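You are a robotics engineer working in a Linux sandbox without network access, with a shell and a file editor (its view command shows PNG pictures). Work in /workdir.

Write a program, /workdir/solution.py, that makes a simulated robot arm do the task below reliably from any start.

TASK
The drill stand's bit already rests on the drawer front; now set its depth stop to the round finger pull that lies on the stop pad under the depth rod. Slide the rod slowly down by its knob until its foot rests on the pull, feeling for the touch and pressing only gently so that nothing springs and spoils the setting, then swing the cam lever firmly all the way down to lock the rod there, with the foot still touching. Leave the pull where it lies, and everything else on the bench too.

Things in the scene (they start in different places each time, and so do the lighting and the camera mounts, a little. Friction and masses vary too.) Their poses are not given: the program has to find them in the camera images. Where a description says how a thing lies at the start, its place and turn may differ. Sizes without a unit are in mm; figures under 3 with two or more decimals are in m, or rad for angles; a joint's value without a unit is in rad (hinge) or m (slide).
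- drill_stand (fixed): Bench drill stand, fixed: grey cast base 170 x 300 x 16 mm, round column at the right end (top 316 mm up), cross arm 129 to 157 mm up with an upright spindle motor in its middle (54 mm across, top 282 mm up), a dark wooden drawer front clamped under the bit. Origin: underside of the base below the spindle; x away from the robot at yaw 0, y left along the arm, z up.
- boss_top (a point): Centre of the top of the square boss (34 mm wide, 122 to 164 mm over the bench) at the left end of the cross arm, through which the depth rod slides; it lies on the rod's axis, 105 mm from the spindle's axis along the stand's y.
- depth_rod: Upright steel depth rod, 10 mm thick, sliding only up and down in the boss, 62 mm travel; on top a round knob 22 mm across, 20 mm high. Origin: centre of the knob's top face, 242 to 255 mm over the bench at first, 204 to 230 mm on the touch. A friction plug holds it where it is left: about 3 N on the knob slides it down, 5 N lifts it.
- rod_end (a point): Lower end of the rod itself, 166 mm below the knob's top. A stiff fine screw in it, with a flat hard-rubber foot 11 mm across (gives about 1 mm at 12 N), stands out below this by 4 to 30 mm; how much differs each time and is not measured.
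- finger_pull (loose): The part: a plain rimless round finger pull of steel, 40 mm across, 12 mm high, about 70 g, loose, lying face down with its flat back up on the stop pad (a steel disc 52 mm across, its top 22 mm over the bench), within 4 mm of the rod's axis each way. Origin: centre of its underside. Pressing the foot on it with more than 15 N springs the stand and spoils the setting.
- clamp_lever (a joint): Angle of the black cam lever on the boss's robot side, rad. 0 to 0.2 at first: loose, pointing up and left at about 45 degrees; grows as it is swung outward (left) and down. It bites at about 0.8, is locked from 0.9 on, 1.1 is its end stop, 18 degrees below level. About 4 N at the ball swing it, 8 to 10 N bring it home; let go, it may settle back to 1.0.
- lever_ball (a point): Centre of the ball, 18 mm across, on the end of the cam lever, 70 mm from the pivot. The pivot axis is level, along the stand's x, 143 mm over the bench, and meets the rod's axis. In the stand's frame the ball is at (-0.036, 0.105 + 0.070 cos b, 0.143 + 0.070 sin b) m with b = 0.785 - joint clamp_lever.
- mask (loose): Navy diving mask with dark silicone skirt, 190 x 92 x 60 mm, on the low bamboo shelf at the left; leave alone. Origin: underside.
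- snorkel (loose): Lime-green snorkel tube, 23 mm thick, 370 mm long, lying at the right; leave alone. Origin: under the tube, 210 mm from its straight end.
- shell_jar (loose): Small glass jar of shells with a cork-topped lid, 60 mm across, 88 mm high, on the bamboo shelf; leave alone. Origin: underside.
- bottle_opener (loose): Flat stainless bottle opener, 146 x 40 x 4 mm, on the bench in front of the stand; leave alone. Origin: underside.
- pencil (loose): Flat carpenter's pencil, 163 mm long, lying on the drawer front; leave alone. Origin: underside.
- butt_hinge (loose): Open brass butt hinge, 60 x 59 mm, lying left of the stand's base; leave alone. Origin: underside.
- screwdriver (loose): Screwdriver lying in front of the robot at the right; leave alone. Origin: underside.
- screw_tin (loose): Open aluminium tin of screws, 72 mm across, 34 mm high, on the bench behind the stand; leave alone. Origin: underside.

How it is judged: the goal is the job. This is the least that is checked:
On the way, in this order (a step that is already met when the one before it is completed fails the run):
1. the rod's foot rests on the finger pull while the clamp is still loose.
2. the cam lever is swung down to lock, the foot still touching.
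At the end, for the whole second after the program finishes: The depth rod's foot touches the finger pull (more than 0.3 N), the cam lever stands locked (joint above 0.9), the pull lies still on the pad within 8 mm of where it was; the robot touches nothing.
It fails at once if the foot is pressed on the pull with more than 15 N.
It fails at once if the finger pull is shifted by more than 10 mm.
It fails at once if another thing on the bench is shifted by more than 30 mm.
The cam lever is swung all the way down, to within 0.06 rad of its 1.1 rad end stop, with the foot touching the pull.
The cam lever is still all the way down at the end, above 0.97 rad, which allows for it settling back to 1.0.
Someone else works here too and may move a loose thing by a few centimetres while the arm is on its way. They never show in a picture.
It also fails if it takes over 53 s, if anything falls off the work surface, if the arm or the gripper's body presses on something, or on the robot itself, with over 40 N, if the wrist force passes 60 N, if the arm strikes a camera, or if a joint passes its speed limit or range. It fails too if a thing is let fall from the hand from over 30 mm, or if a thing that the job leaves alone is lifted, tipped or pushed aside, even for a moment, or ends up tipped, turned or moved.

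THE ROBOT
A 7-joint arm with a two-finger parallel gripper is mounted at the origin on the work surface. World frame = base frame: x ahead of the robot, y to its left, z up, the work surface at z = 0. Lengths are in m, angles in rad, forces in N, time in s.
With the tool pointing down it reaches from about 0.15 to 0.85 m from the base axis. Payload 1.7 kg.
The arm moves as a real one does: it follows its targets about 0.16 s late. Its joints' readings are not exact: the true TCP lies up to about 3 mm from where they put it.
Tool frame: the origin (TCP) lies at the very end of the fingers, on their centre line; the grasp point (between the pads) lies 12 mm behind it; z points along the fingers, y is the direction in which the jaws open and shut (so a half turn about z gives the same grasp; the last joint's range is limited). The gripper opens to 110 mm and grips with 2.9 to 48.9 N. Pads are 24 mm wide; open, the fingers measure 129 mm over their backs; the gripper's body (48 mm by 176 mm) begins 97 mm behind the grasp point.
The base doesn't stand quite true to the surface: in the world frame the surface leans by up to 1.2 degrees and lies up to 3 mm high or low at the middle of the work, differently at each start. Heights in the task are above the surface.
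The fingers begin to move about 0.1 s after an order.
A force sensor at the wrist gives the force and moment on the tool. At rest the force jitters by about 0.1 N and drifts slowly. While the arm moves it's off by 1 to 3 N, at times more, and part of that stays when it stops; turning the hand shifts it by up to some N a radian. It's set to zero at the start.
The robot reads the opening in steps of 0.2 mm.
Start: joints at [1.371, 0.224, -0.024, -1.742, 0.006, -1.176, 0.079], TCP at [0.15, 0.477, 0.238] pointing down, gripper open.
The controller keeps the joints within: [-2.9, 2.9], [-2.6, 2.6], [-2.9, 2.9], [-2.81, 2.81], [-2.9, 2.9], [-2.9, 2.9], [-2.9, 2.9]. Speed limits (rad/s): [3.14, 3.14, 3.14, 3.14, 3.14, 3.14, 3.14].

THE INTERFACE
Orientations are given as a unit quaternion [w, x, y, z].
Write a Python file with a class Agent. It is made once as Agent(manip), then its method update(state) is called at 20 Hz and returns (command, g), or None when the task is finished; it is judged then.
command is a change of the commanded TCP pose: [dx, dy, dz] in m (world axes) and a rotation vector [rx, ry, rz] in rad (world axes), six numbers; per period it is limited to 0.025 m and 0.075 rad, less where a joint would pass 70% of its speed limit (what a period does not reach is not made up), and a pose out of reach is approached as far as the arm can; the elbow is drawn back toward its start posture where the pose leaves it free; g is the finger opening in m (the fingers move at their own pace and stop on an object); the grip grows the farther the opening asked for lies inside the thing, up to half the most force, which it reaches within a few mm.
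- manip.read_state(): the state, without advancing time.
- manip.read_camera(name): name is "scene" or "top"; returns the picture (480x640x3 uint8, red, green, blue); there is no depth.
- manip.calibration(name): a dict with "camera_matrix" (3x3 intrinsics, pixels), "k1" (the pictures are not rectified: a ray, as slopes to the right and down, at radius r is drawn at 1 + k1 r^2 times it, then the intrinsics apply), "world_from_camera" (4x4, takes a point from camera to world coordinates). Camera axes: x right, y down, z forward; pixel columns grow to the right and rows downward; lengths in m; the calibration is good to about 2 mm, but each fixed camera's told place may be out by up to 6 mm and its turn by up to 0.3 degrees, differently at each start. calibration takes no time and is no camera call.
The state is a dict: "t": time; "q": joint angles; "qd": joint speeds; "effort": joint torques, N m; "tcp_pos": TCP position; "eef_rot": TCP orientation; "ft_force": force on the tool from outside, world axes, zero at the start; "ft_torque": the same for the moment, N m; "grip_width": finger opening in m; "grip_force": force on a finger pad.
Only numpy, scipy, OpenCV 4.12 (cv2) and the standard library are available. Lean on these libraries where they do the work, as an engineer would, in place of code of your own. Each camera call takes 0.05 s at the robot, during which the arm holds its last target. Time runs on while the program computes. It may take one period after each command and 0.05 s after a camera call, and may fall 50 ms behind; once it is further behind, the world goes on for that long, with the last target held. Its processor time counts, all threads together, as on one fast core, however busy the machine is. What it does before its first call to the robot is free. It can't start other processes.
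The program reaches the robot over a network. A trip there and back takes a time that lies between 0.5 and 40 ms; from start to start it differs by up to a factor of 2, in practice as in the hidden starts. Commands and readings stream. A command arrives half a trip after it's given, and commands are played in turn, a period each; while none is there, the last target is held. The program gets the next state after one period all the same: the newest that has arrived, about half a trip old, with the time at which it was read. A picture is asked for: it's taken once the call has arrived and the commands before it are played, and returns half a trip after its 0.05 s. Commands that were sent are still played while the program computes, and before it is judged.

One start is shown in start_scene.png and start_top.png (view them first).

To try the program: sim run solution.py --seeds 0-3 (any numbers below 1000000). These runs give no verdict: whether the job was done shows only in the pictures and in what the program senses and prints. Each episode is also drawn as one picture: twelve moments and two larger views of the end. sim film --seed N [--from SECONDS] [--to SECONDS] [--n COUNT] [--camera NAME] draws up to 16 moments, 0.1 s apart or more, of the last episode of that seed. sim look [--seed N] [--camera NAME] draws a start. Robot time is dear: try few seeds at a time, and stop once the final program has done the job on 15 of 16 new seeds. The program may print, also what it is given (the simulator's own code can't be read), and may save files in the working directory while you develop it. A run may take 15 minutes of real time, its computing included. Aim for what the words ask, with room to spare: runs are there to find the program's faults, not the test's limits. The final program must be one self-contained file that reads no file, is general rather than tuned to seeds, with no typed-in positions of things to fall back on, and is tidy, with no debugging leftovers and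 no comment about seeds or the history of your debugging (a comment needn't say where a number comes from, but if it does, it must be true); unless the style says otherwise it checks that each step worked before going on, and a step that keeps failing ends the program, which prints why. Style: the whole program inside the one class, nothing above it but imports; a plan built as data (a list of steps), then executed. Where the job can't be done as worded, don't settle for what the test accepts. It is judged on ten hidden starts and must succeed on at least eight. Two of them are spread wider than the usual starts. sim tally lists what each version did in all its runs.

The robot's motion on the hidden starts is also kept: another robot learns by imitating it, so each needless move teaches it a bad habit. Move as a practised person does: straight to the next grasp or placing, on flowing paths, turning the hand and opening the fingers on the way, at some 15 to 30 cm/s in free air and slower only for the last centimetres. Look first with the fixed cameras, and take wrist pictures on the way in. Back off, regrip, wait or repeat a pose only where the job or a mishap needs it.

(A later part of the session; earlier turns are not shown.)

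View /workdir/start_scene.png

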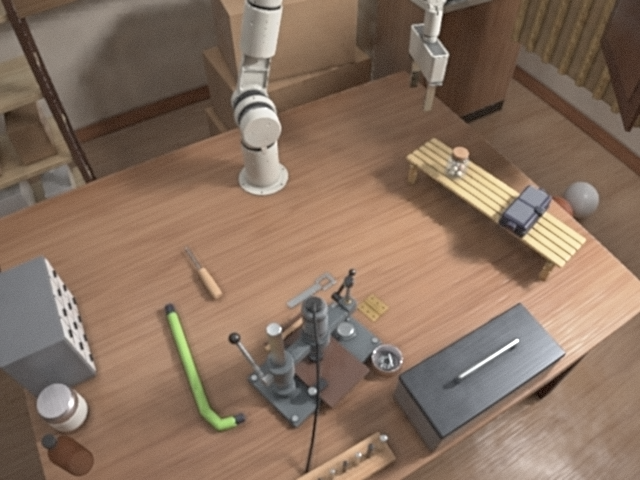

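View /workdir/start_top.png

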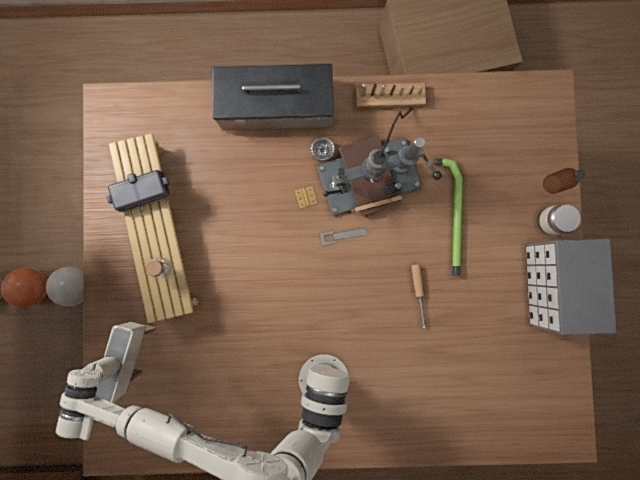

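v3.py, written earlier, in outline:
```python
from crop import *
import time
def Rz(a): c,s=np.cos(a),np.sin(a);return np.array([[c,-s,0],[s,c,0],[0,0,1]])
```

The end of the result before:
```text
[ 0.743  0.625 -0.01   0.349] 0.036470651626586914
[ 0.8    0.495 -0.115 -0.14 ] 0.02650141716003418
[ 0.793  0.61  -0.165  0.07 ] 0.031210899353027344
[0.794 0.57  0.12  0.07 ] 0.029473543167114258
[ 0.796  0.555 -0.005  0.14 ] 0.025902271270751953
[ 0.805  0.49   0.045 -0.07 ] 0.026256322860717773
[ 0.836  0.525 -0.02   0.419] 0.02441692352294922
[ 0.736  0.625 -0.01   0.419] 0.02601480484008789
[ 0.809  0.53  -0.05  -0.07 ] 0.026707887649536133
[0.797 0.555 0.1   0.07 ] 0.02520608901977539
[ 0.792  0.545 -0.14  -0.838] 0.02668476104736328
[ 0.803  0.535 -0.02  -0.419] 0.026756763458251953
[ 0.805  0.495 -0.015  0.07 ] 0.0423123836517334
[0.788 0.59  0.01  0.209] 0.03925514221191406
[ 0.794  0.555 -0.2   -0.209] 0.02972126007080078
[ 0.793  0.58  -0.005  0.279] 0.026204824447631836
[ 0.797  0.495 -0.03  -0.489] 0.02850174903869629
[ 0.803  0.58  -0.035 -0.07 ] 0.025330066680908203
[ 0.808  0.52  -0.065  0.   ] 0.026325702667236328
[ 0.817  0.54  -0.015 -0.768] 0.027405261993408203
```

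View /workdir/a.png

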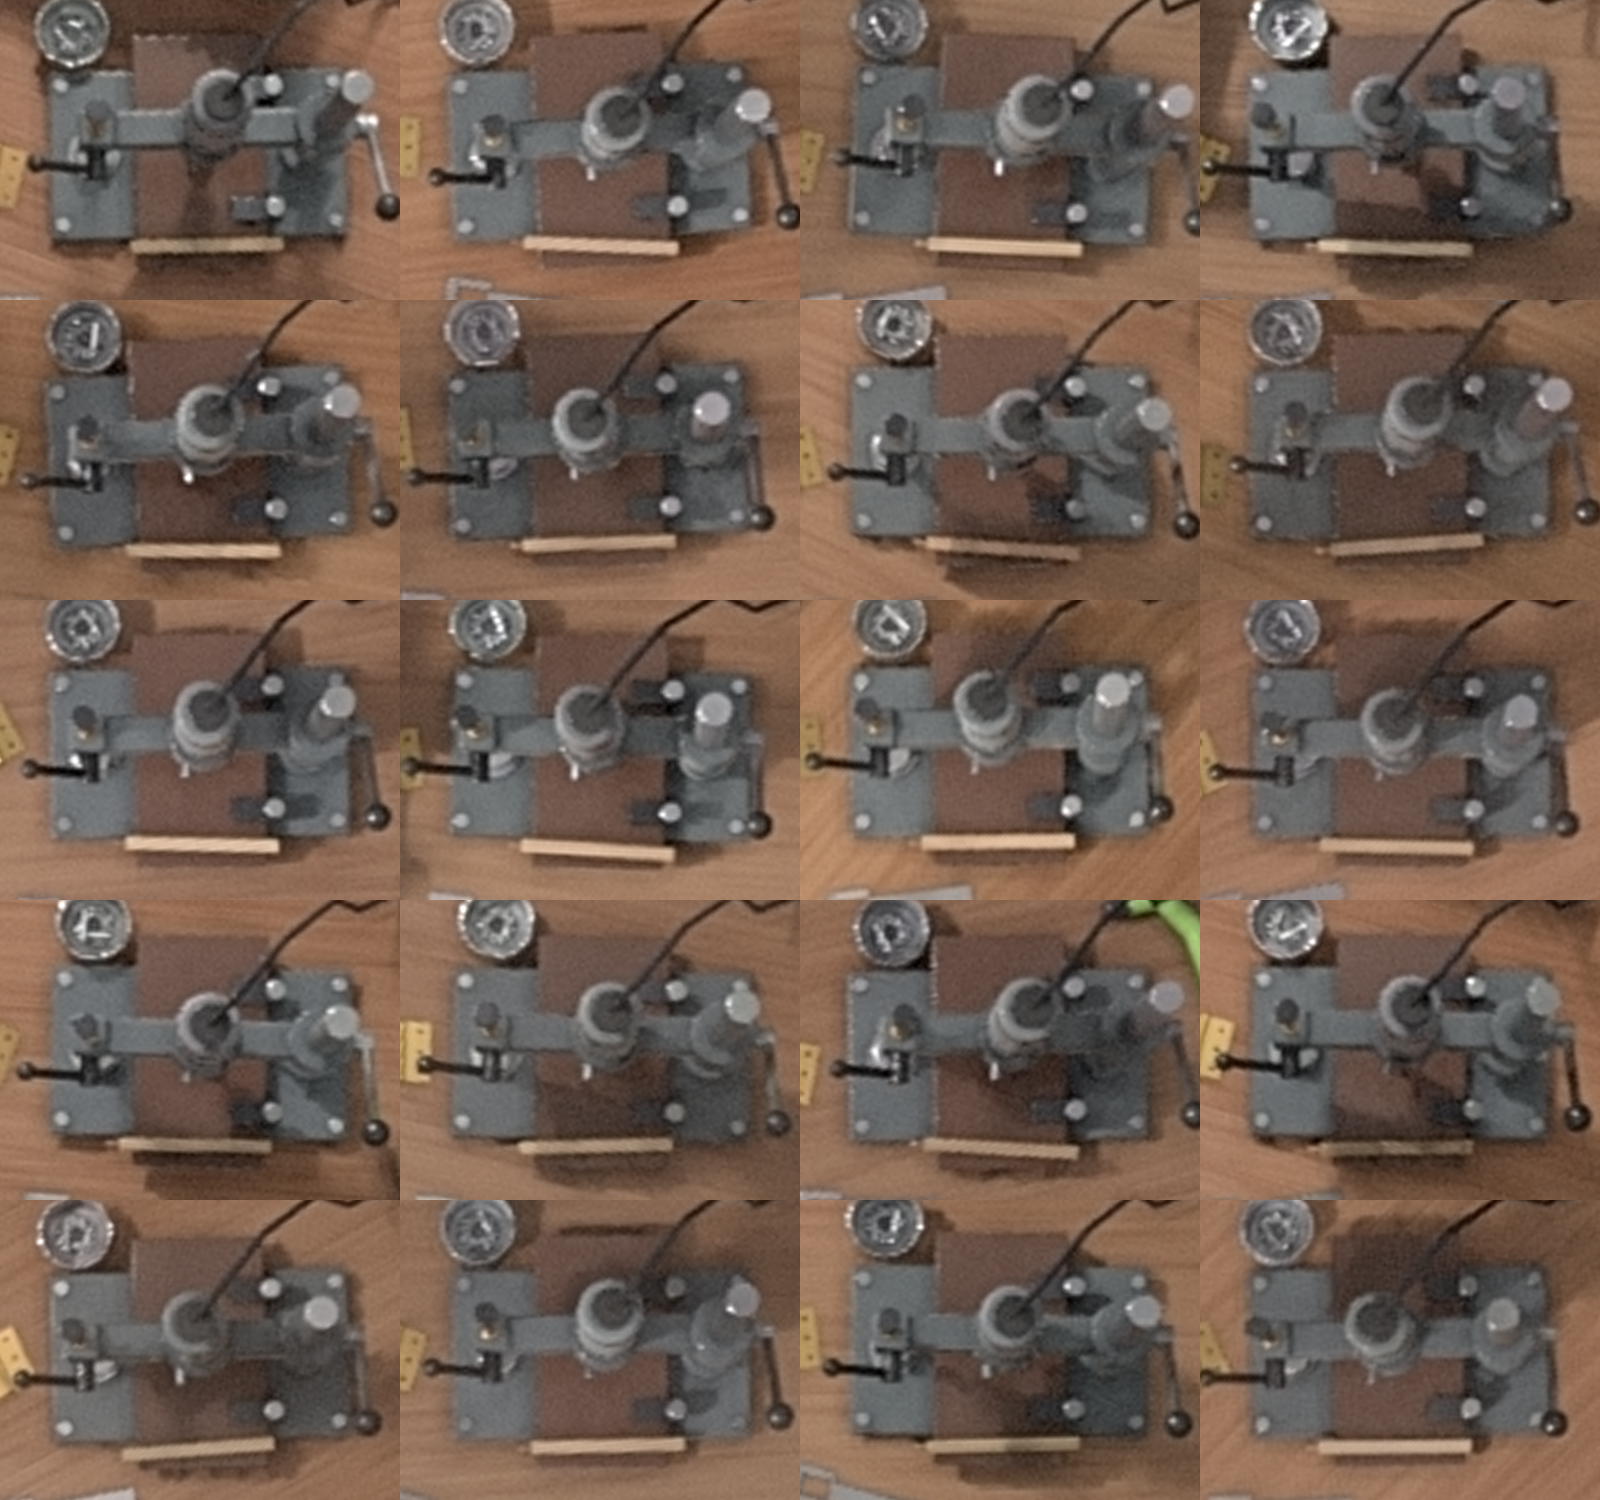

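```bash
cd /workdir; cat > v4.py <<'E'
from v3 import *
from scipy.optimize import least_squares
from scipy.spatial.transform import Rotation as Ro
from scipy import ndimage as ni
D=[pickle.load(open(f,'rb')) for f in sorted(glob.glob('data/p*.pkl'))];C=np.load('C.npy')
L=np.array([[.07,.136,.02],[-.07,.136,.02],[.07,-.136,.02],[-.07,-.136,.02],[.06,-.071,.05],[-.06,-.071,.05],[0,-.112,.316],[-.085,-.15,.24],[0,0,.282],[0,.105,.24],[-.036,.159,.187]])
rad=np.array([.008,.008,.008,.008,.01,.01,.015,.013,.017,.011,.009]);sg=np.array([1,1,1,1,1,1,1,-1,-1,-1,-1])
def resp(im,r,s):
    g=np.log(im[...,1].astype(np.float32)+im[...,2]+20);k=r/1.5
    return s*(cv2.GaussianBlur(g,(0,0),k*.8)-cv2.GaussianBlur(g,(0,0),k*1.3))
def find(im,cal,P,r,s,w):
    uv=proj(cal,P);rp=r*cal['camera_matrix'][0,0]/np.linalg.norm(P-cal['world_from_camera'][:3,3])
    c=np.round(uv).astype(int);R=resp(cv2.getRectSubPix(im,(61,61),(float(c[0]),float(c[1]))),rp,s)
    m=(R==cv2.dilate(R,np.ones((3,3))));I,J=np.nonzero(m);k=np.hypot(I-30,J-30)<=w
    if not k.any(): return None
    I,J=I[k],J[k];b=R[I,J].argmax();i,j=I[b],J[b]
    if R[i,j]<.03:return None
    f=lambda a,b,c:.5*(a-c)/(a-2*b+c)
    return c+[j-30+f(*R[i,j-1:j+2]),i-30+f(*R[i-1:i+2,j])]
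def world(p,L): return L@Ro.from_rotvec([p[4],p[5],0]).as_matrix().T.T.T@Rz(p[3]).T+p[:3]
PP=np.array([[c[1],c[2],0,c[3],0,0, 0,0,0,0] for c in C])
cams=('scene','top')
for it,w in enumerate((7,5,3,2.5)):
    O=[]
    for n,d in enumerate(D):
        for k,c in enumerate(cams):
            for l in range(len(L)):
                P=world(PP[n],L[l]);cal=dict(d[c+'_cal']);K=cal['camera_matrix'].copy();K[:2,2]+=PP[n,6+2*k:8+2*k];cal['camera_matrix']=K
                o=find(d[c][0],cal,P,rad[l],sg[l],w+(2 if l>8 else 0))
                if o is not None:O.append((n,k,l,*o))
    O=np.array(O);idx=O[:,:3].astype(int)
    def pix(x):
        LL=x[:L.size].reshape(-1,3);pp=x[L.size:].reshape(-1,10);r=np.zeros((len(O),2))
        for n,d in enumerate(D):
            W=world(pp[n],LL)
            for k,c in enumerate(cams):
                m=(idx[:,0]==n)&(idx[:,1]==k);r[m]=proj(d[c+'_cal'],W[idx[m,2]])+pp[n,6+2*k:8+2*k]-O[m,3:]
        return r,LL,pp
    def f(x):
        r,LL,pp=pix(x);r=r*np.where(idx[:,2]>8,.3,1)[:,None]
        return np.r_[r.ravel()/.4,pp[:,2]/.003,pp[:,4:6].ravel()/.012,pp[:,6:].ravel()/2,LL[:4,:2].mean(0)*2e4,LL[6,0]*1e4,(LL[0,1]-LL[1,1])*1e4,(LL[2,1]-LL[3,1])*1e4,(LL[6,2]-.316)*3e3]
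    s=least_squares(f,np.r_[L.ravel(),PP.ravel()],loss='soft_l1',x_scale='jac',max_nfev=15);r,L,PP=pix(s.x)
print(L.round(4));print(PP.round(3))
for l in range(len(L)):print(l,[(int(m.sum()),np.median(np.linalg.norm(r[m],axis=1)).round(2),np.median(r[m],0).round(2).tolist()) for k in (0,1) for m in [(idx[:,2]==l)&(idx[:,1]==k)] if m.any()])
np.savez('ba.npz',L=L,PP=PP)
rows=[]
for c in cams:
  ims=[]
  for d in D[:5]:
    u,v=proj(d[c+'_cal'],[0,0,0.03]);ims.append(cv2.resize(cv2.getRectSubPix(d[c][0],(80,80),(u,v)),None,fx=5,fy=5,interpolation=cv2.INTER_CUBIC))
  rows.append(np.hstack(ims))
cv2.imwrite('a.png',np.vstack(rows)[...,::-1])
E
python3 v4.py
```

View /workdir/a.png

```text
[[ 7.000e-02  1.371e-01  2.550e-02]
 [-6.990e-02  1.371e-01  2.110e-02]
 [ 7.000e-02 -1.371e-01  2.250e-02]
 [-7.010e-02 -1.371e-01  2.230e-02]
 [ 6.000e-02 -7.050e-02  5.140e-02]
 [-5.980e-02 -7.070e-02  5.060e-02]
 [ 0.000e+00 -1.046e-01  3.159e-01]
 [-8.500e-02 -1.533e-01  2.186e-01]
 [ 1.400e-03 -6.000e-03  2.760e-01]
 [ 2.000e-04  1.027e-01  2.298e-01]
 [-3.590e-02  1.519e-01  1.910e-01]]
[[ 6.300e-01 -1.700e-02 -2.000e-03  3.680e-01 -3.000e-03  1.200e-02
  -1.545e+00  1.614e+00 -2.401e+00  2.594e+00]
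 [ 4.910e-01 -1.150e-01  2.000e-03 -9.600e-02  8.000e-03  5.000e-03
  -3.080e-01 -2.373e+00 -2.410e-01 -1.044e+00]
 [ 6.060e-01 -1.630e-01 -1.000e-03  3.100e-02 -1.000e-03 -1.900e-02
   4.650e-01  1.050e+00  1.391e+00 -2.560e-01]
 [ 5.700e-01  1.190e-01  1.000e-03  9.400e-02  1.500e-02 -1.000e-03
  -6.660e-01  1.000e-02 -8.330e-01  4.390e-01]
 [ 5.430e-01  1.000e-03 -2.000e-03  1.960e-01  1.300e-02 -4.000e-03
   1.560e-01 -2.550e-01  1.177e+00 -2.059e+00]
 [ 4.910e-01  5.100e-02 -0.000e+00 -3.100e-02 -7.000e-03  9.000e-03
  -7.200e-01 -6.840e-01  9.850e-01  5.210e-01]
 [ 5.220e-01 -2.000e-02  1.000e-03  4.190e-01 -4.000e-03  1.300e-02
  -7.090e-01 -1.447e+00  5.400e-02 -6.730e-01]
 [ 6.240e-01 -8.000e-03 -1.000e-03  4.350e-01  0.000e+00  1.300e-02
   8.770e-01  4.300e-01  6.720e-01  5.640e-01]
 [ 5.250e-01 -4.800e-02 -0.000e+00 -5.600e-02  9.000e-03 -6.000e-03
   1.224e+00 -7.490e-01  3.500e-01 -8.180e-01]
 [ 5.550e-01  1.010e-01 -1.000e-03  4.800e-02 -5.000e-03  7.000e-03
   4.310e-01  2.446e+00  4.280e-01  1.135e+00]
 [ 5.490e-01 -1.420e-01 -1.000e-03 -8.290e-01 -8.000e-03 -3.000e-03
  -4.640e-01  2.640e-01 -9.020e-01  1.096e+00]
 [ 5.350e-01 -1.800e-02 -1.000e-03 -4.180e-01  3.000e-03  2.100e-02
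   1.630e+00  3.230e-01  6.480e-01  6.800e-01]
 [ 4.960e-01 -1.900e-02  0.000e+00  4.300e-02 -1.400e-02 -1.600e-02
   5.900e-02  1.611e+00 -1.424e+00  8.770e-01]
 [ 5.830e-01  6.000e-03  0.000e+00  1.890e-01 -0.000e+00  1.100e-02
  -8.840e-01  3.920e-01 -5.560e-01 -8.970e-01]
 [ 5.510e-01 -1.970e-01  1.000e-03 -1.990e-01 -9.000e-03 -9.000e-03
   2.320e-01  5.950e-01  0.000e+00 -2.720e-01]
 [ 5.810e-01  5.000e-03  0.000e+00  2.620e-01 -8.000e-03  8.000e-03
   7.790e-01  9.650e-01  3.057e+00  1.065e+00]
 [ 4.940e-01 -2.900e-02 -1.000e-03 -4.610e-01  1.100e-02  4.000e-03
  -3.820e-01  1.388e+00 -4.230e-01  8.040e-01]
 [ 5.840e-01 -3.800e-02 -0.000e+00 -5.700e-02  1.000e-02 -4.000e-03
  -2.590e-01  2.479e+00 -8.380e-01  2.246e+00]
 [ 5.230e-01 -6.500e-02  0.000e+00 -1.200e-02 -2.000e-03 -1.800e-02
   3.550e-01  8.480e-01 -1.700e-01  8.560e-01]
 [ 5.370e-01 -1.900e-02  0.000e+00 -7.470e-01  6.000e-03  4.000e-03
  -1.048e+00 -2.094e+00 -1.943e+00 -8.110e-01]]
0 [(19, np.float64(0.34), [-0.05, -0.04]), (20, np.float64(0.14), [-0.06, 0.02])]
1 [(9, np.float64(0.73), [0.01, 0.01]), (20, np.float64(0.22), [0.04, 0.01])]
2 [(19, np.float64(0.23), [-0.01, -0.02]), (20, np.float64(0.23), [0.07, -0.0])]
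3 [(15, np.float64(0.47), [0.17, 0.03]), (20, np.float64(0.17), [0.04, 0.01])]
4 [(20, np.float64(0.37), [-0.07, 0.06]), (20, np.float64(0.25), [-0.01, -0.04])]
5 [(3, np.float64(0.82), [0.71, -0.0]), (20, np.float64(0.22), [0.07, 0.04])]
6 [(19, np.float64(0.53), [-0.07, -0.04]), (20, np.float64(0.28), [0.04, -0.08])]
7 [(20, np.float64(0.6), [-0.34, 0.07]), (20, np.float64(0.91), [-0.39, -0.48])]
8 [(17, np.float64(1.51), [0.76, 0.12]), (20, np.float64(0.75), [0.2, 0.12])]
9 [(20, np.float64(1.17), [0.04, 0.07]), (20, np.float64(0.77), [-0.05, 0.29])]
10 [(19, np.float64(1.14), [-0.45, 0.05]), (19, np.float64(1.54), [-1.16, -0.47])]
```

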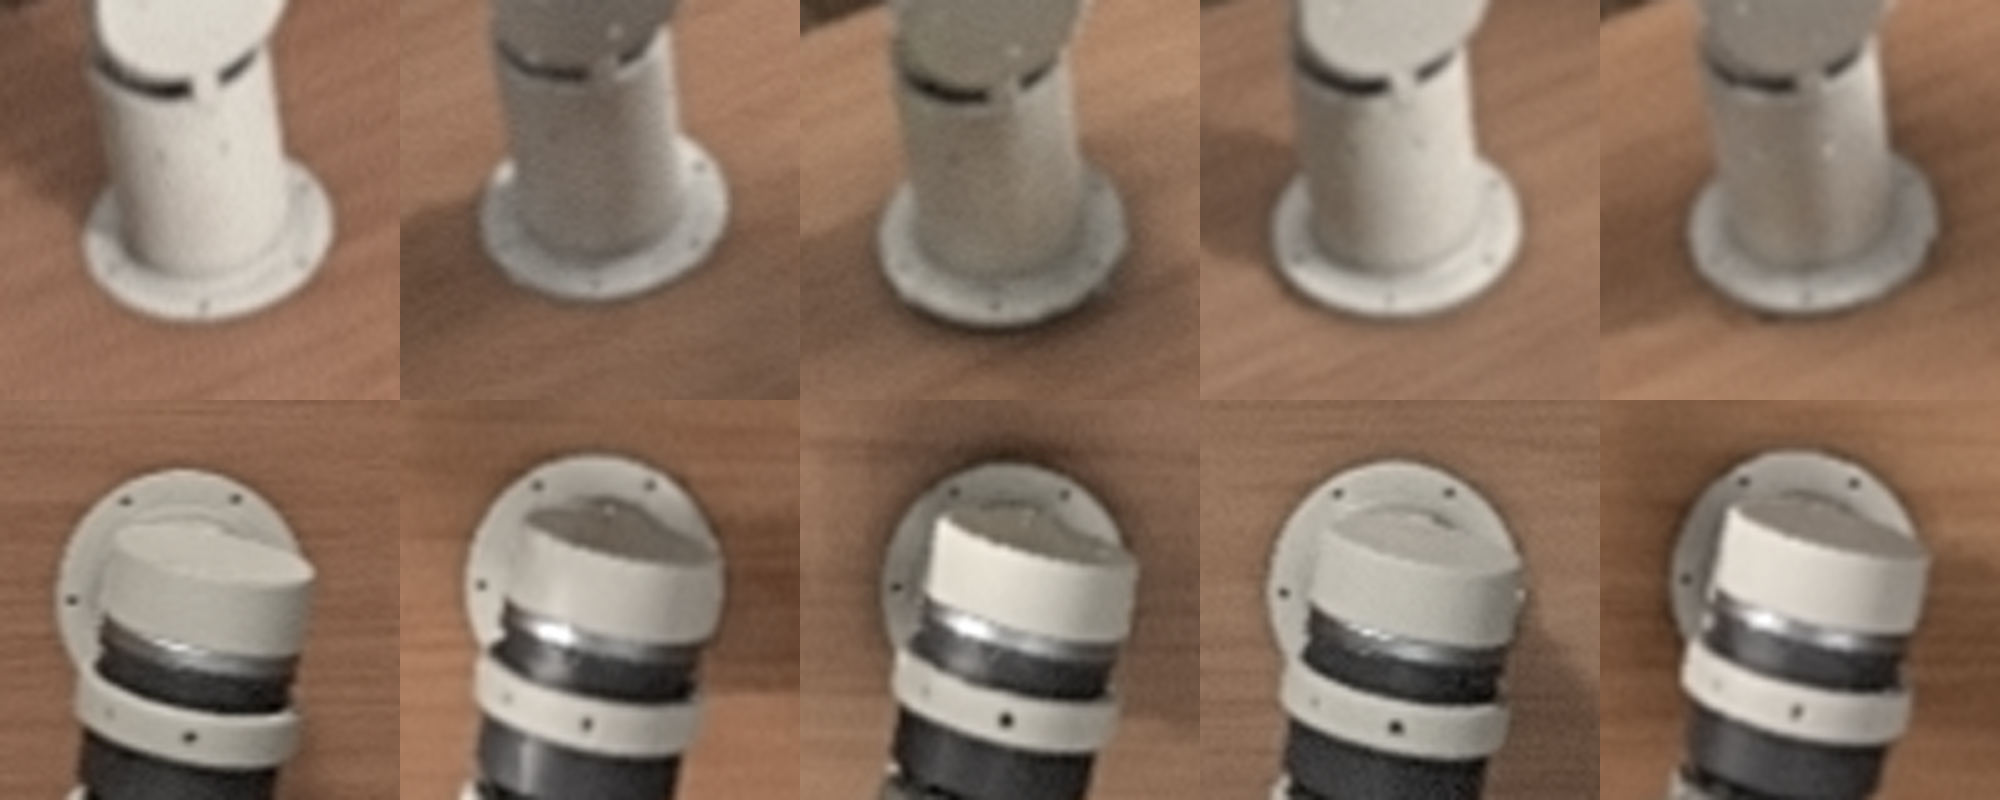

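```bash
cd /workdir; cat > v5.py <<'E'
from v3 import *
from scipy.optimize import least_squares
from scipy import ndimage as ni
np.set_printoptions(suppress=True,linewidth=150)
D=[pickle.load(open(f,'rb')) for f in sorted(glob.glob('data/p*.pkl'))];PP=np.load('ba.npz')['PP']
off=[]
for c,an in (('scene',np.radians(np.arange(-130,95,8))),('top',np.radians(np.arange(-40,111,6)))):
  o=[];ims=[]
  for d in D:
    im=d[c][0].astype(np.float32);g=im[...,2]-.45*im[...,0];cal=d[c+'_cal']
    rr=np.arange(.064,.1,.0005);e=np.stack([np.cos(an),np.sin(an),an*0],-1)
    uv=proj(cal,e[:,None]*rr[:,None]+[0,0,.008]);pr=ni.map_coordinates(g,[uv[...,1],uv[...,0]],order=1)
    ims.append(pr)
    dp=ni.gaussian_filter1d(pr,3,axis=1,order=1);k=dp.argmin(1);px=uv[np.arange(len(an)),k]
    def f(p):
        a=proj(cal,e*p[2]+[0,0,.008])+p[:2];t=proj(cal,e*p[2]+np.cross([0,0,1e-3],e)+[0,0,.008])+p[:2]-a;t/=np.linalg.norm(t,axis=1)[:,None]
        return (px-a)[:,0]*t[:,1]-(px-a)[:,1]*t[:,0]
    s=least_squares(f,[0,0,.08],loss='soft_l1',f_scale=.3);o.append([*s.x,np.median(abs(s.fun))])
  o=np.array(o);print(c,o.round(4),o.mean(0),o.std(0));off.append(o)
  cv2.imwrite(c+'.png',cv2.resize(np.clip(np.vstack([np.hstack(ims[i:i+5]) for i in range(0,20,5)])*2+60,0,255).astype(np.uint8),None,fx=3,fy=3))
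A=np.hstack([off[0][:,:2],off[1][:,:2]]);B=PP[:,6:]
# disagreement explained by the rim
for j in range(4):
    X=np.c_[A,np.ones(20)];w=np.linalg.lstsq(X,B[:,j],rcond=None)[0];print(w.round(2),B[:,j].std(),(X@w-B[:,j]).std())
E
python3 v5.py
```

```text
scene [[ 0.9628  1.0695  0.0799  0.1463]
 [ 0.12   -3.0332  0.0792  0.1236]
 [-0.1538  1.6787  0.0797  0.1801]
 [-1.0435  0.1417  0.0803  0.1656]
 [ 1.9481 -0.7443  0.0805  0.181 ]
 [-0.6619 -1.9963  0.0789  0.2033]
 [ 1.3237 -1.1265  0.0795  0.1366]
 [ 0.1115  0.4559  0.0793  0.2175]
 [ 0.796  -1.618   0.0796  0.0996]
 [ 0.8738  3.0092  0.0789  0.1471]
 [-2.0905 -0.2518  0.0803  0.1684]
 [ 2.4295  0.0953  0.0796  0.0936]
 [ 1.1198  3.1362  0.0797  0.335 ]
 [ 0.5212  0.2304  0.0802  0.1304]
 [ 1.1396 -0.7375  0.0805  0.1695]
 [ 2.7592  0.4098  0.0798  0.1358]
 [ 1.5155  0.3216  0.0806  0.1793]
 [ 0.3477  1.264   0.0799  0.1141]
 [ 3.1955  1.6343  0.0799  0.1889]
 [-0.264  -1.4821  0.0796  0.1344]] [0.74752089 0.1228579  0.07978774 0.16250934] [1.25862782 1.54614573 0.00048675 0.05121773]
top [[-3.2642  1.5882  0.0801  0.0595]
 [-1.3595 -1.3013  0.0795  0.0936]
 [ 1.4227 -0.1891  0.0793  0.0943]
 [-1.0849 -0.349   0.079   0.0708]
 [-0.3845 -2.4039  0.0796  0.0834]
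 [-0.8975  0.9623  0.0789  0.1019]
 [-1.4331 -2.5467  0.079   0.0694]
 [ 1.4012  0.9168  0.08    0.0869]
 [ 0.7264 -0.3137  0.0793  0.0817]
 [ 0.2492  0.0346  0.0801  0.0713]
 [ 0.2496  2.098   0.0788  0.1169]
 [-0.9349  0.0384  0.0797  0.1164]
 [-2.2094 -1.2195  0.0792  0.0347]
 [-1.1284 -1.7709  0.0795  0.0699]
 [-1.1497  0.7245  0.0797  0.0499]
 [ 1.3746  0.7575  0.0794  0.0702]
 [-1.1539  0.4122  0.0797  0.0462]
 [-2.2065  2.4066  0.08    0.0632]
 [-1.5484 -1.1439  0.0791  0.0877]
 [-1.5776 -1.765   0.0793  0.1055]] [-0.74543488 -0.15319545  0.07945827  0.07866218] [1.25578303 1.38826155 0.00039181 0.02186395]
[0.33 0.01 0.41 0.08 0.03] 0.7862017385226119 0.466526403597023
[ 0.18  0.62 -0.04  0.41  0.17] 1.29917222092357 0.368991980308885
[ 0.47 -0.16  0.76  0.08  0.2 ] 1.2067751772831865 0.5583295541172887
[ 0.09  0.29 -0.27  0.6   0.09] 1.1183426765358926 0.38428693289392385
```

```bash
cd /workdir; cat > solution.py <<'E'
import cv2
import numpy as np
from scipy import ndimage
from scipy.interpolate import BPoly
from scipy.optimize import least_squares
from scipy.spatial.transform import Rotation


class Agent:
    """Sets a drill stand's depth stop with the shut fingertips: pushes the rod down until
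    its foot is felt on the finger pull, then presses the cam lever round to its end stop."""

    class Failure(Exception):
        """A step did not have the effect it should have."""

    DT = 0.05
    CAMERAS = ("top", "scene")
    UP = np.array([0.0, 0.0, 1.0])

    # The stand, in its own frame (m, rad).
    ROD_Y = 0.105
    KNOB_AT_FIRST = (0.242, 0.255)
    KNOB_ON_TOUCH = (0.204, 0.230)
    BALL_RADIUS = 0.009
    LEVER_STOP = 1.1
    # Round landmarks: x, y, z, radius, and +1 if bright or -1 if dark.
    LANDMARKS = np.array([
        [0.070, 0.137, 0.022, 0.008, 1],      # bolts in the base
        [-0.070, 0.137, 0.022, 0.008, 1],
        [0.070, -0.137, 0.022, 0.008, 1],
        [-0.070, -0.137, 0.022, 0.008, 1],
        [0.060, -0.0706, 0.051, 0.010, 1],    # bolts of the drawer front's clamps
        [-0.060, -0.0706, 0.051, 0.010, 1],
        [0.0, -0.105, 0.316, 0.015, 1],       # top of the column
        [-0.085, -0.153, 0.219, 0.013, -1],   # ball of the feed handle
    ])

    # The robot's own base flange, and the arc of its rim (degrees) that each camera sees.
    FLANGE_RADIUS, FLANGE_HEIGHT = 0.0796, 0.008
    FLANGE_ARC = {"top": (-40, 110), "scene": (-130, 94)}

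    # Motion (m, s) and touch (N).
    CRUISE, ACCELERATION, TURN_RATE = 0.28, 0.6, 0.9
    HEIGHT_DOUBT = 0.006
    APPROACH_SPEED, FEEL_SPEED = 0.012, 0.004
    SWING_SPEED, HOME_SPEED = 0.05, 0.012
    KNOB_FORCE, FOOT_FORCE, HOME_FORCE = 1.5, 3.0, 18.0

    def __init__(self, manip):
        self.manip = manip
        self.state = None
        self.target = self.attitude = None      # the commanded TCP pose
        self.origin = self.axes = None          # the stand's pose
        # Each step with the number of tries it gets.
        plan = [
            ("find the stand", self.find_stand, 3),
            ("reach over the knob", self.reach_knob, 1),
            ("slide the rod onto the pull", self.slide_rod, 1),
            ("reach over the lever", self.reach_lever, 1),
            ("lock the lever", self.lock_lever, 1),
            ("withdraw", self.withdraw, 1),
        ]
        self.commands = self.execute(plan)

    def update(self, state):
        self.state = state
        if self.target is None:
            self.target = np.array(state["tcp_pos"])
            self.attitude = Rotation.from_quat(np.roll(state["eef_rot"], -1))
        command = next(self.commands, None)
        return None if command is None else (command, 0.0)

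    def execute(self, plan):
        for name, step, tries in plan:
            for _ in range(tries):
                try:
                    yield from step()
                    break
                except self.Failure as failure:
                    print(f"{name}: {failure}")
            else:
                print(f"Stopped: could not {name}.")
                return

    # ------------------------------------------------------------------ steps

    def find_stand(self):
        views = [(name, self.manip.read_camera(name).astype(np.float32), self.manip.calibration(name))
                 for name in self.CAMERAS]
        self.origin, self.axes = self.fit_stand(views)
        yield self.move_to(self.target)

    def reach_knob(self):
        goal = self.knob(self.KNOB_AT_FIRST[1] + self.HEIGHT_DOUBT)
        above = goal + 0.05 * self.UP
        midway = (self.target + above) / 2
        midway[2] = above[2]
        yield from self.glide([midway, above, above, goal], self.APPROACH_SPEED, self.hand_attitude())

    def slide_rod(self):
        down = -self.axes.apply(self.UP)
        free = None
        for i in range(400):
            if i == 4:
                free = self.state["ft_force"][2]
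            if free is not None and self.state["ft_force"][2] - free > 7.5:
                break
            if self.height() < 0.195:
                raise self.Failure("no touch")
            yield self.move_to(self.target + down * self.FEEL_SPEED * self.DT)
        for i in range(10):
            yield self.move_to(self.target)

    def reach_lever(self):
        goal = self.over_ball(0.0) + self.HEIGHT_DOUBT * self.UP
        lifted = self.target + 0.025 * self.UP
        above = np.r_[goal[:2], lifted[2]]
        yield from self.glide([lifted, above, above, goal], self.SWING_SPEED)

    def lock_lever(self):
        free = self.state["ft_force"][2]
        angle = 0.0
        while self.state["ft_force"][2] - free < self.HOME_FORCE:
            angle += (self.SWING_SPEED if angle < 0.9 else self.HOME_SPEED) * self.DT / 0.07
            if angle > 1.35:
                raise self.Failure("no stop")
            yield self.move_to(self.over_ball(angle))
        for i in range(6):
            yield self.move_to(self.target)

    def withdraw(self):
        yield from self.glide([self.target + 0.06 * self.UP])

    # ------------------------------------------------------------------ geometry

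    def knob(self, height):
        return self.origin + self.axes.apply([0.0, self.ROD_Y, height])

    def over_ball(self, angle):
        """Where the fingertips lie on top of the lever's ball at a lever angle."""
        b = 0.785 - angle
        return self.origin + self.axes.apply(
            [-0.036, self.ROD_Y + 0.070 * np.cos(b), 0.143 + 0.070 * np.sin(b) + self.BALL_RADIUS])

    def height(self):
        """Height of the fingertips over the bench."""
        return self.axes.inv().apply(self.state["tcp_pos"] - self.origin)[2]

    def hand_attitude(self):
        """Fingers down the rod's axis, the hand's long side across the cross arm."""
        return self.axes * Rotation.from_matrix([[0, 1, 0], [1, 0, 0], [0, 0, -1]])

    # ------------------------------------------------------------------ motion

    def move_to(self, position, attitude=None):
        """The command that takes the target to a pose."""
        attitude = self.attitude if attitude is None else attitude
        command = np.r_[position - self.target, (attitude * self.attitude.inv()).as_rotvec()]
        self.target, self.attitude = np.array(position), attitude
        return command

    def glide(self, points, end_speed=0.0, attitude=None):
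        """Follow the Bezier curve with these control points, turning the hand on the way."""
        curve = BPoly(np.array([self.target, *points])[:, None], [0, 1])(np.linspace(0, 1, 200))
        arc = np.r_[0, np.cumsum(np.linalg.norm(np.diff(curve, axis=0), axis=1))]
        speed = np.minimum(self.CRUISE, np.sqrt(np.minimum(
            2 * self.ACCELERATION * arc, end_speed ** 2 + self.ACCELERATION * (arc[-1] - arc))))
        times = np.r_[0, np.cumsum(2 * np.diff(arc) / (speed[1:] + speed[:-1]))]
        first = self.attitude
        turn = np.zeros(3) if attitude is None else (attitude * first.inv()).as_rotvec()
        periods = int(np.ceil(max(times[-1], 1.5 * np.linalg.norm(turn) / self.TURN_RATE) / self.DT))
        for part in np.arange(1, periods + 1) / periods:
            position = [np.interp(part * times[-1], times, axis) for axis in curve.T]
            yield self.move_to(position, Rotation.from_rotvec(turn * part ** 2 * (3 - 2 * part)) * first)

    # ------------------------------------------------------------------ vision

    @staticmethod
    def project(calibration, points, error=np.zeros(6)):
        """Pixels of world points; error is a shift and a turn of the camera from its told pose."""
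        pose, matrix = np.asarray(calibration["world_from_camera"]), np.asarray(calibration["camera_matrix"])
        local = (points - pose[:3, 3] - error[:3]) @ pose[:3, :3] @ cv2.Rodrigues(error[3:])[0]
        slopes = local[..., :2] / local[..., 2:]
        slopes = slopes * (1 + calibration["k1"] * np.sum(slopes ** 2, axis=-1, keepdims=True))
        return slopes @ matrix[:2, :2].T + matrix[:2, 2]

    def search_stand(self, picture, calibration):
        """Rough x, y and yaw, from the stand's grey outline on the wood in a plan view."""
        cell, half = 0.005, 40
        red, _, blue = cv2.split(cv2.GaussianBlur(picture, (0, 0), 1))
        xs, ys = np.meshgrid(np.arange(0.05, 1.05, cell), np.arange(-0.65, 0.65, cell), indexing="ij")
        pixels = self.project(calibration, np.dstack([xs, ys, np.full_like(xs, 0.016)])).astype(np.float32)
        grey = cv2.remap((blue - red) / (red + blue + 10), pixels, None, cv2.INTER_LINEAR,
                         borderMode=cv2.BORDER_REPLICATE)
        u, v = np.mgrid[-half:half + 1, -half:half + 1] * cell
        matches = []
        for yaw in np.radians(np.arange(-88, 89, 4)):
            x, y = u * np.cos(yaw) + v * np.sin(yaw), v * np.cos(yaw) - u * np.sin(yaw)
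            outline = (abs(x) < 0.085) & (abs(y) < 0.15) & ((abs(y) > 0.06) | (abs(x - 0.015) < 0.025))
            scores = cv2.matchTemplate(grey, outline.astype(np.float32), cv2.TM_CCOEFF_NORMED)
            _, score, _, (j, i) = cv2.minMaxLoc(scores)
            matches.append((score, xs[i + half, j + half], ys[i + half, j + half], yaw))
        score, x, y, yaw = max(matches)
        if score < 0.5:
            raise self.Failure(f"nothing in the picture has the stand's outline (best match {score:.2f})")
        return x, y, yaw

    @staticmethod
    def find_spot(picture, pixel, radius, sign, reach):
        """Centre of the strongest round spot within reach of a pixel; NaN if there is none."""
        half, centre = 30, np.round(pixel)
        patch = cv2.getRectSubPix(picture[..., 1] + picture[..., 2], (2 * half + 1,) * 2, tuple(centre))
        patch = sign * np.log(patch + 20)
        spots = cv2.GaussianBlur(patch, (0, 0), 0.53 * radius) - cv2.GaussianBlur(patch, (0, 0), 0.87 * radius)
        rows, columns = np.indices(spots.shape) - half
        peaks = (spots == cv2.dilate(spots, None)) & (np.hypot(rows, columns) <= reach)
        _, strength, _, (j, i) = cv2.minMaxLoc(spots * peaks)
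        if strength < 0.03:
            return np.full(2, np.nan)
        before, peak, after = np.array([spots[i, j - 1:j + 2], spots[i - 1:i + 2, j]]).T
        return centre + [j - half, i - half] + 0.5 * (before - after) / (before - 2 * peak + after)

    def find_flange(self, name, picture, calibration):
        """World points on the flange's rim, the pixels where it is seen, and its normals there."""
        angles = np.radians(np.linspace(*self.FLANGE_ARC[name], 24))
        spokes = np.c_[np.cos(angles), np.sin(angles), np.zeros_like(angles)]
        rim = self.FLANGE_RADIUS * spokes + self.FLANGE_HEIGHT * self.UP
        pixels = self.project(calibration, rim[:, None] + spokes[:, None] * np.arange(-0.018, 0.022, 0.0005)[:, None])
        white = ndimage.map_coordinates(picture[..., 2] - 0.45 * picture[..., 0], pixels.T[::-1], order=1).T
        edges = ndimage.gaussian_filter1d(white, 3, order=1).argmin(axis=1)
        along = self.project(calibration, rim + 0.001 * np.cross(self.UP, spokes)) - self.project(calibration, rim)
        normals = along[:, ::-1] * [1, -1] / np.linalg.norm(along, axis=1, keepdims=True)
        return rim, pixels[np.arange(len(rim)), edges], normals

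    def fit_stand(self, views):
        """The stand's pose, fitted to its landmarks together with both cameras' pose errors,
        which the robot's flange ties to the world frame."""
        x, y, yaw = self.search_stand(*views[0][1:])
        # Unknowns: the stand's place, its lean and yaw, and six errors for each camera.
        guess = np.r_[x, y, 0, 0, 0, yaw, np.zeros(12)]
        spread = np.r_[0.02, 0.02, 0.002, 0.012, 0.012, 0.1, np.tile([0.003] * 3 + [0.002] * 3, 2)]
        flanges = [self.find_flange(*view) for view in views]

        def pose(p):
            return p[:3], Rotation.from_rotvec([p[3], p[4], 0]) * Rotation.from_rotvec([0, 0, p[5]])

        def expected(p):
            origin, axes = pose(p)
            points = origin + axes.apply(self.LANDMARKS[:, :3])
            return np.array([self.project(view[2], points, error) for view, error in zip(views, p[6:].reshape(2, 6))])

        def residuals(p, seen):
            rims = [np.sum((self.project(view[2], rim, error) - pixels) * normals, axis=1)
                    for view, (rim, pixels, normals), error in zip(views, flanges, p[6:].reshape(2, 6))]
            return np.r_[np.nan_to_num(expected(p) - seen).ravel() / 0.4, np.ravel(rims) / 0.8, (p - guess) / spread]

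        def loss(squares):
            """Cauchy loss for what is seen, plain squares for the priors."""
            rho = np.array([np.log1p(squares), 1 / (1 + squares), -1 / (1 + squares) ** 2])
            rho[:, -len(guess):] = [squares[-len(guess):], np.ones_like(guess), np.zeros_like(guess)]
            return rho

        fit = guess
        for reach, robust in ((7, "soft_l1"), (3, loss)):
            origin, axes = pose(fit)
            seen = []
            for (_, picture, calibration), pixels in zip(views, expected(fit)):
                camera = np.asarray(calibration["world_from_camera"])[:3, 3]
                scales = calibration["camera_matrix"][0][0] / np.linalg.norm(
                    origin + axes.apply(self.LANDMARKS[:, :3]) - camera, axis=1)
                seen.append([self.find_spot(picture, pixel, scale * mark[3], mark[4], reach)
                             for pixel, scale, mark in zip(pixels, scales, self.LANDMARKS)])
            fit = least_squares(residuals, fit, args=(np.array(seen),), x_scale=spread, loss=robust,
                                ftol=1e-4, max_nfev=25).x
        agreeing = np.sum(np.linalg.norm(expected(fit) - seen, axis=2) < 1.2, axis=1)
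        self.dbg = (fit, agreeing)
        if agreeing[0] < 5 or agreeing.sum() < 8:
            raise self.Failure(f"only {agreeing.sum()} of the stand's landmarks agree")
        return pose(fit)
E
cat > tv.py <<'E'
import pickle,glob,time,numpy as np
from solution import Agent
np.set_printoptions(suppress=True,linewidth=170,precision=1)
for f in sorted(glob.glob('data/p*.pkl')):
    d=pickle.load(open(f,'rb'));r=[]
    for k in (0,1):
        a=Agent(None);t=time.process_time();a.origin,a.axes=a.fit_stand([(c,d[c][k].astype(np.float32),d[c+'_cal']) for c in a.CAMERAS]);t=time.process_time()-t;r.append(a.knob(.25))
    print(f,'%.2f'%t,r[0]*1e3,(r[1]-r[0])*1e3,*([a.dbg[1],a.dbg[0][2:]*1e3] if hasattr(a,'dbg') else []))
E
OMP_NUM_THREADS=1 python3 tv.py
cat > wrap.txt <<'E'


class Agent(Agent):
    def update(self, st):
        import pickle, time
        if not hasattr(self,'log'): self.log=[]
        r=super().update(st)
        self.log.append((st,self.target.copy(),self.attitude.as_quat()))
        if r is None:
            ims={c:(self.manip.read_camera(c),self.manip.calibration(c)) for c in self.CAMERAS}
            n='/workdir/data/r_%d.pkl'%round(self.origin[0]*1e5)
            pickle.dump((self.log,self.origin,self.axes.as_quat(),ims),open(n,'wb'));print(n)
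        return r
E
cat > show.py <<'E'
import pickle,sys,numpy as np
from scipy.spatial.transform import Rotation as R
np.set_printoptions(suppress=True,linewidth=190,precision=1,floatmode='fixed')
log,o,q,_=pickle.load(open(sys.argv[1],'rb'));A=R.from_quat(q).inv()
a,b,k=map(float,sys.argv[2:5])
for st,tg,_ in log[::int(k)]:
    if a<=st['t']<=b:print('%.2f'%st['t'],A.apply(tg-o)*1e3,A.apply(st['tcp_pos']-o)*1e3,'F',A.apply(st['ft_force']),'T',A.apply(st['ft_torque'])*100,'%.1f'%(st['grip_width']*1e3))
E
```

```text
data/p00.pkl 0.16 [592.4  79.5 248.6] [ 0.3 -0.2 -0.1] [7 5] [ -1.3  -7.   15.3 370.6   1.7  -5.9   0.7   1.7   3.5   0.8  -2.1   1.    1.2   0.9  -1.4  -1.3]
data/p01.pkl 0.16 [501.3 -14.8 251.1] [-0.3 -0.1  0.1] [8 5] [  0.5   8.    0.9 -93.6  -1.5  -1.5  -0.5  -1.3   1.1  -1.8   2.   -2.5  -3.3  -3.3   0.2   0.6]
data/p02.pkl 0.18 [597.8 -56.9 250.4] [-0.1  0.   0.1] [8 6] [  0.7  -0.9 -18.9  29.1   0.1   2.2  -0.9  -0.5  -1.8  -0.4  -0.8   0.3   2.4   1.7   0.1   1. ]
data/p03.pkl 0.13 [559.7 222.4 250.4] [ 0.6 -0.2 -0.4] [7 2] [-0.9  8.5  4.2 89.5  0.3 -1.3  0.5 -0.3  0.9 -0.2 -1.8  1.9 -0.6  0.   1.2 -0.2]
data/p04.pkl 0.12 [520.6  96.6 250.3] [-0.4 -0.   0.1] [7 6] [ -0.5   8.8  -3.1 200.2  -2.9  -0.8   0.6  -2.8   0.3  -0.4  -0.9  -2.7   0.7  -1.   -1.8  -0.1]
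data/p05.pkl 0.13 [499.1 155.  248.1] [-0.1 -0.1 -0.1] [8 6] [ -1.   -9.1   7.5 -30.    2.1  -0.4   1.    1.3   0.3  -2.5   0.3  -1.7  -3.   -2.4   1.4   1. ]
data/p06.pkl 0.14 [477.7  74.7 249.3] [0.2 0.2 0.1] [7 6] [ -0.2  -9.8  12.  419.5  -3.1  -1.9   1.4  -2.3   1.1  -0.8  -1.   -2.1  -1.6  -1.3  -1.1  -0.2]
data/p07.pkl 0.11 [583.7  89.4 250.1] [-0.1  0.2 -0. ] [8 7] [ -0.1  -2.7  11.4 435.4   1.2   2.    0.1   0.8  -1.3   0.2  -1.2   0.4   0.2   0.4   0.2   0.1]
data/p08.pkl 0.12 [531.1  54.6 250.4] [-0.1  0.  -0.1] [8 7] [ -0.7   9.7  -8.7 -56.    0.    0.8   0.3  -0.4  -0.6   1.    0.4  -1.   -1.5  -1.9  -0.9  -0.9]
data/p09.pkl 0.15 [547.3 207.1 248.9] [-0.1 -0.1 -0. ] [8 5] [-0.6 -5.   6.  50.7  0.3  0.3  0.  -0.3 -0.2 -0.6 -4.4  0.1  2.9  2.7 -0.5  0.3]
data/p10.pkl 0.12 [630.7 -65.2 249.1] [-0.   0.1 -0.1] [8 6] [  -0.1   -6.4    5.4 -829.4    3.4    0.7   -0.5    2.3   -0.4    0.5    1.3    2.6   -0.1   -0.2    2.2   -0.3]
data/p11.pkl 0.13 [578.7  72.4 250.8] [ 0.1 -0.3 -0.1] [8 3] [   0.7    6.8   15.3 -413.2   -0.3   -0.7    0.1    0.3    1.    -1.3   -2.4   -3.5   -0.8    0.2   -2.2    0.4]
data/p12.pkl 0.13 [482.5  87.6 249.1] [-0.1 -0.1  0. ] [7 5] [  0.6 -13.7 -12.2  44.9  -1.3  -2.8  -0.2  -1.3   2.   -1.1  -3.8  -0.3   2.6   3.3  -0.9   0.2]
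data/p13.pkl 0.13 [564.  108.  249.8] [ 0.1  0.2 -0.1] [7 6] [ -0.1  -3.5  13.  189.8  -2.1  -1.9  -0.3  -2.    1.2   0.3  -1.1   0.1   0.8   0.   -0.4  -0.8]
data/p14.pkl 0.14 [571.1 -94.  250.7] [ 0.2  0.  -0.4] [7 5] [   1.5  -12.7   -8.6 -196.9    0.9   -2.2   -1.7    0.5    0.9    0.     0.4   -1.7   -0.4   -0.3   -1.4   -0.5]
data/p15.pkl 0.13 [554.  103.8 249.1] [-0.  0.  0.] [7 6] [  0.2 -12.1   7.2 263.1   1.1   1.9  -0.7   0.7  -1.5   0.4  -1.9  -3.5   1.6   0.4  -2.7  -0.5]
data/p16.pkl 0.12 [538.7  58.8 249.3] [-0.  -0.1  0. ] [8 4] [  -1.9   12.4   -1.7 -460.2    0.6   -2.6   -0.     0.4    1.3    0.8   -1.3   -0.6    2.     0.2   -1.9   -0.8]
data/p17.pkl 0.13 [588.9  60.3 251.3] [-0.  0. -0.] [7 5] [  0.2  10.8  -2.5 -55.5   3.   -2.9  -0.6   2.5   2.1  -1.5  -2.3   0.3   0.1   1.5  -0.4   1.1]
data/p18.pkl 0.11 [514.3  36.2 249.8] [-0.2  0.   0.1] [8 7] [  0.1  -1.6 -15.8 -11.6  -1.   -2.4   0.   -1.3   1.6   0.5  -3.4  -2.5   2.    1.7  -3.2  -1. ]
data/p19.pkl 0.11 [605.4  57.9 250.9] [ 0.  -0.1 -0. ] [8 6] [   0.1    5.9   -4.3 -744.8   -2.4   -1.9    0.5   -1.6    1.9    0.2    2.1   -0.3   -1.5   -1.4    0.3   -0.9]
```

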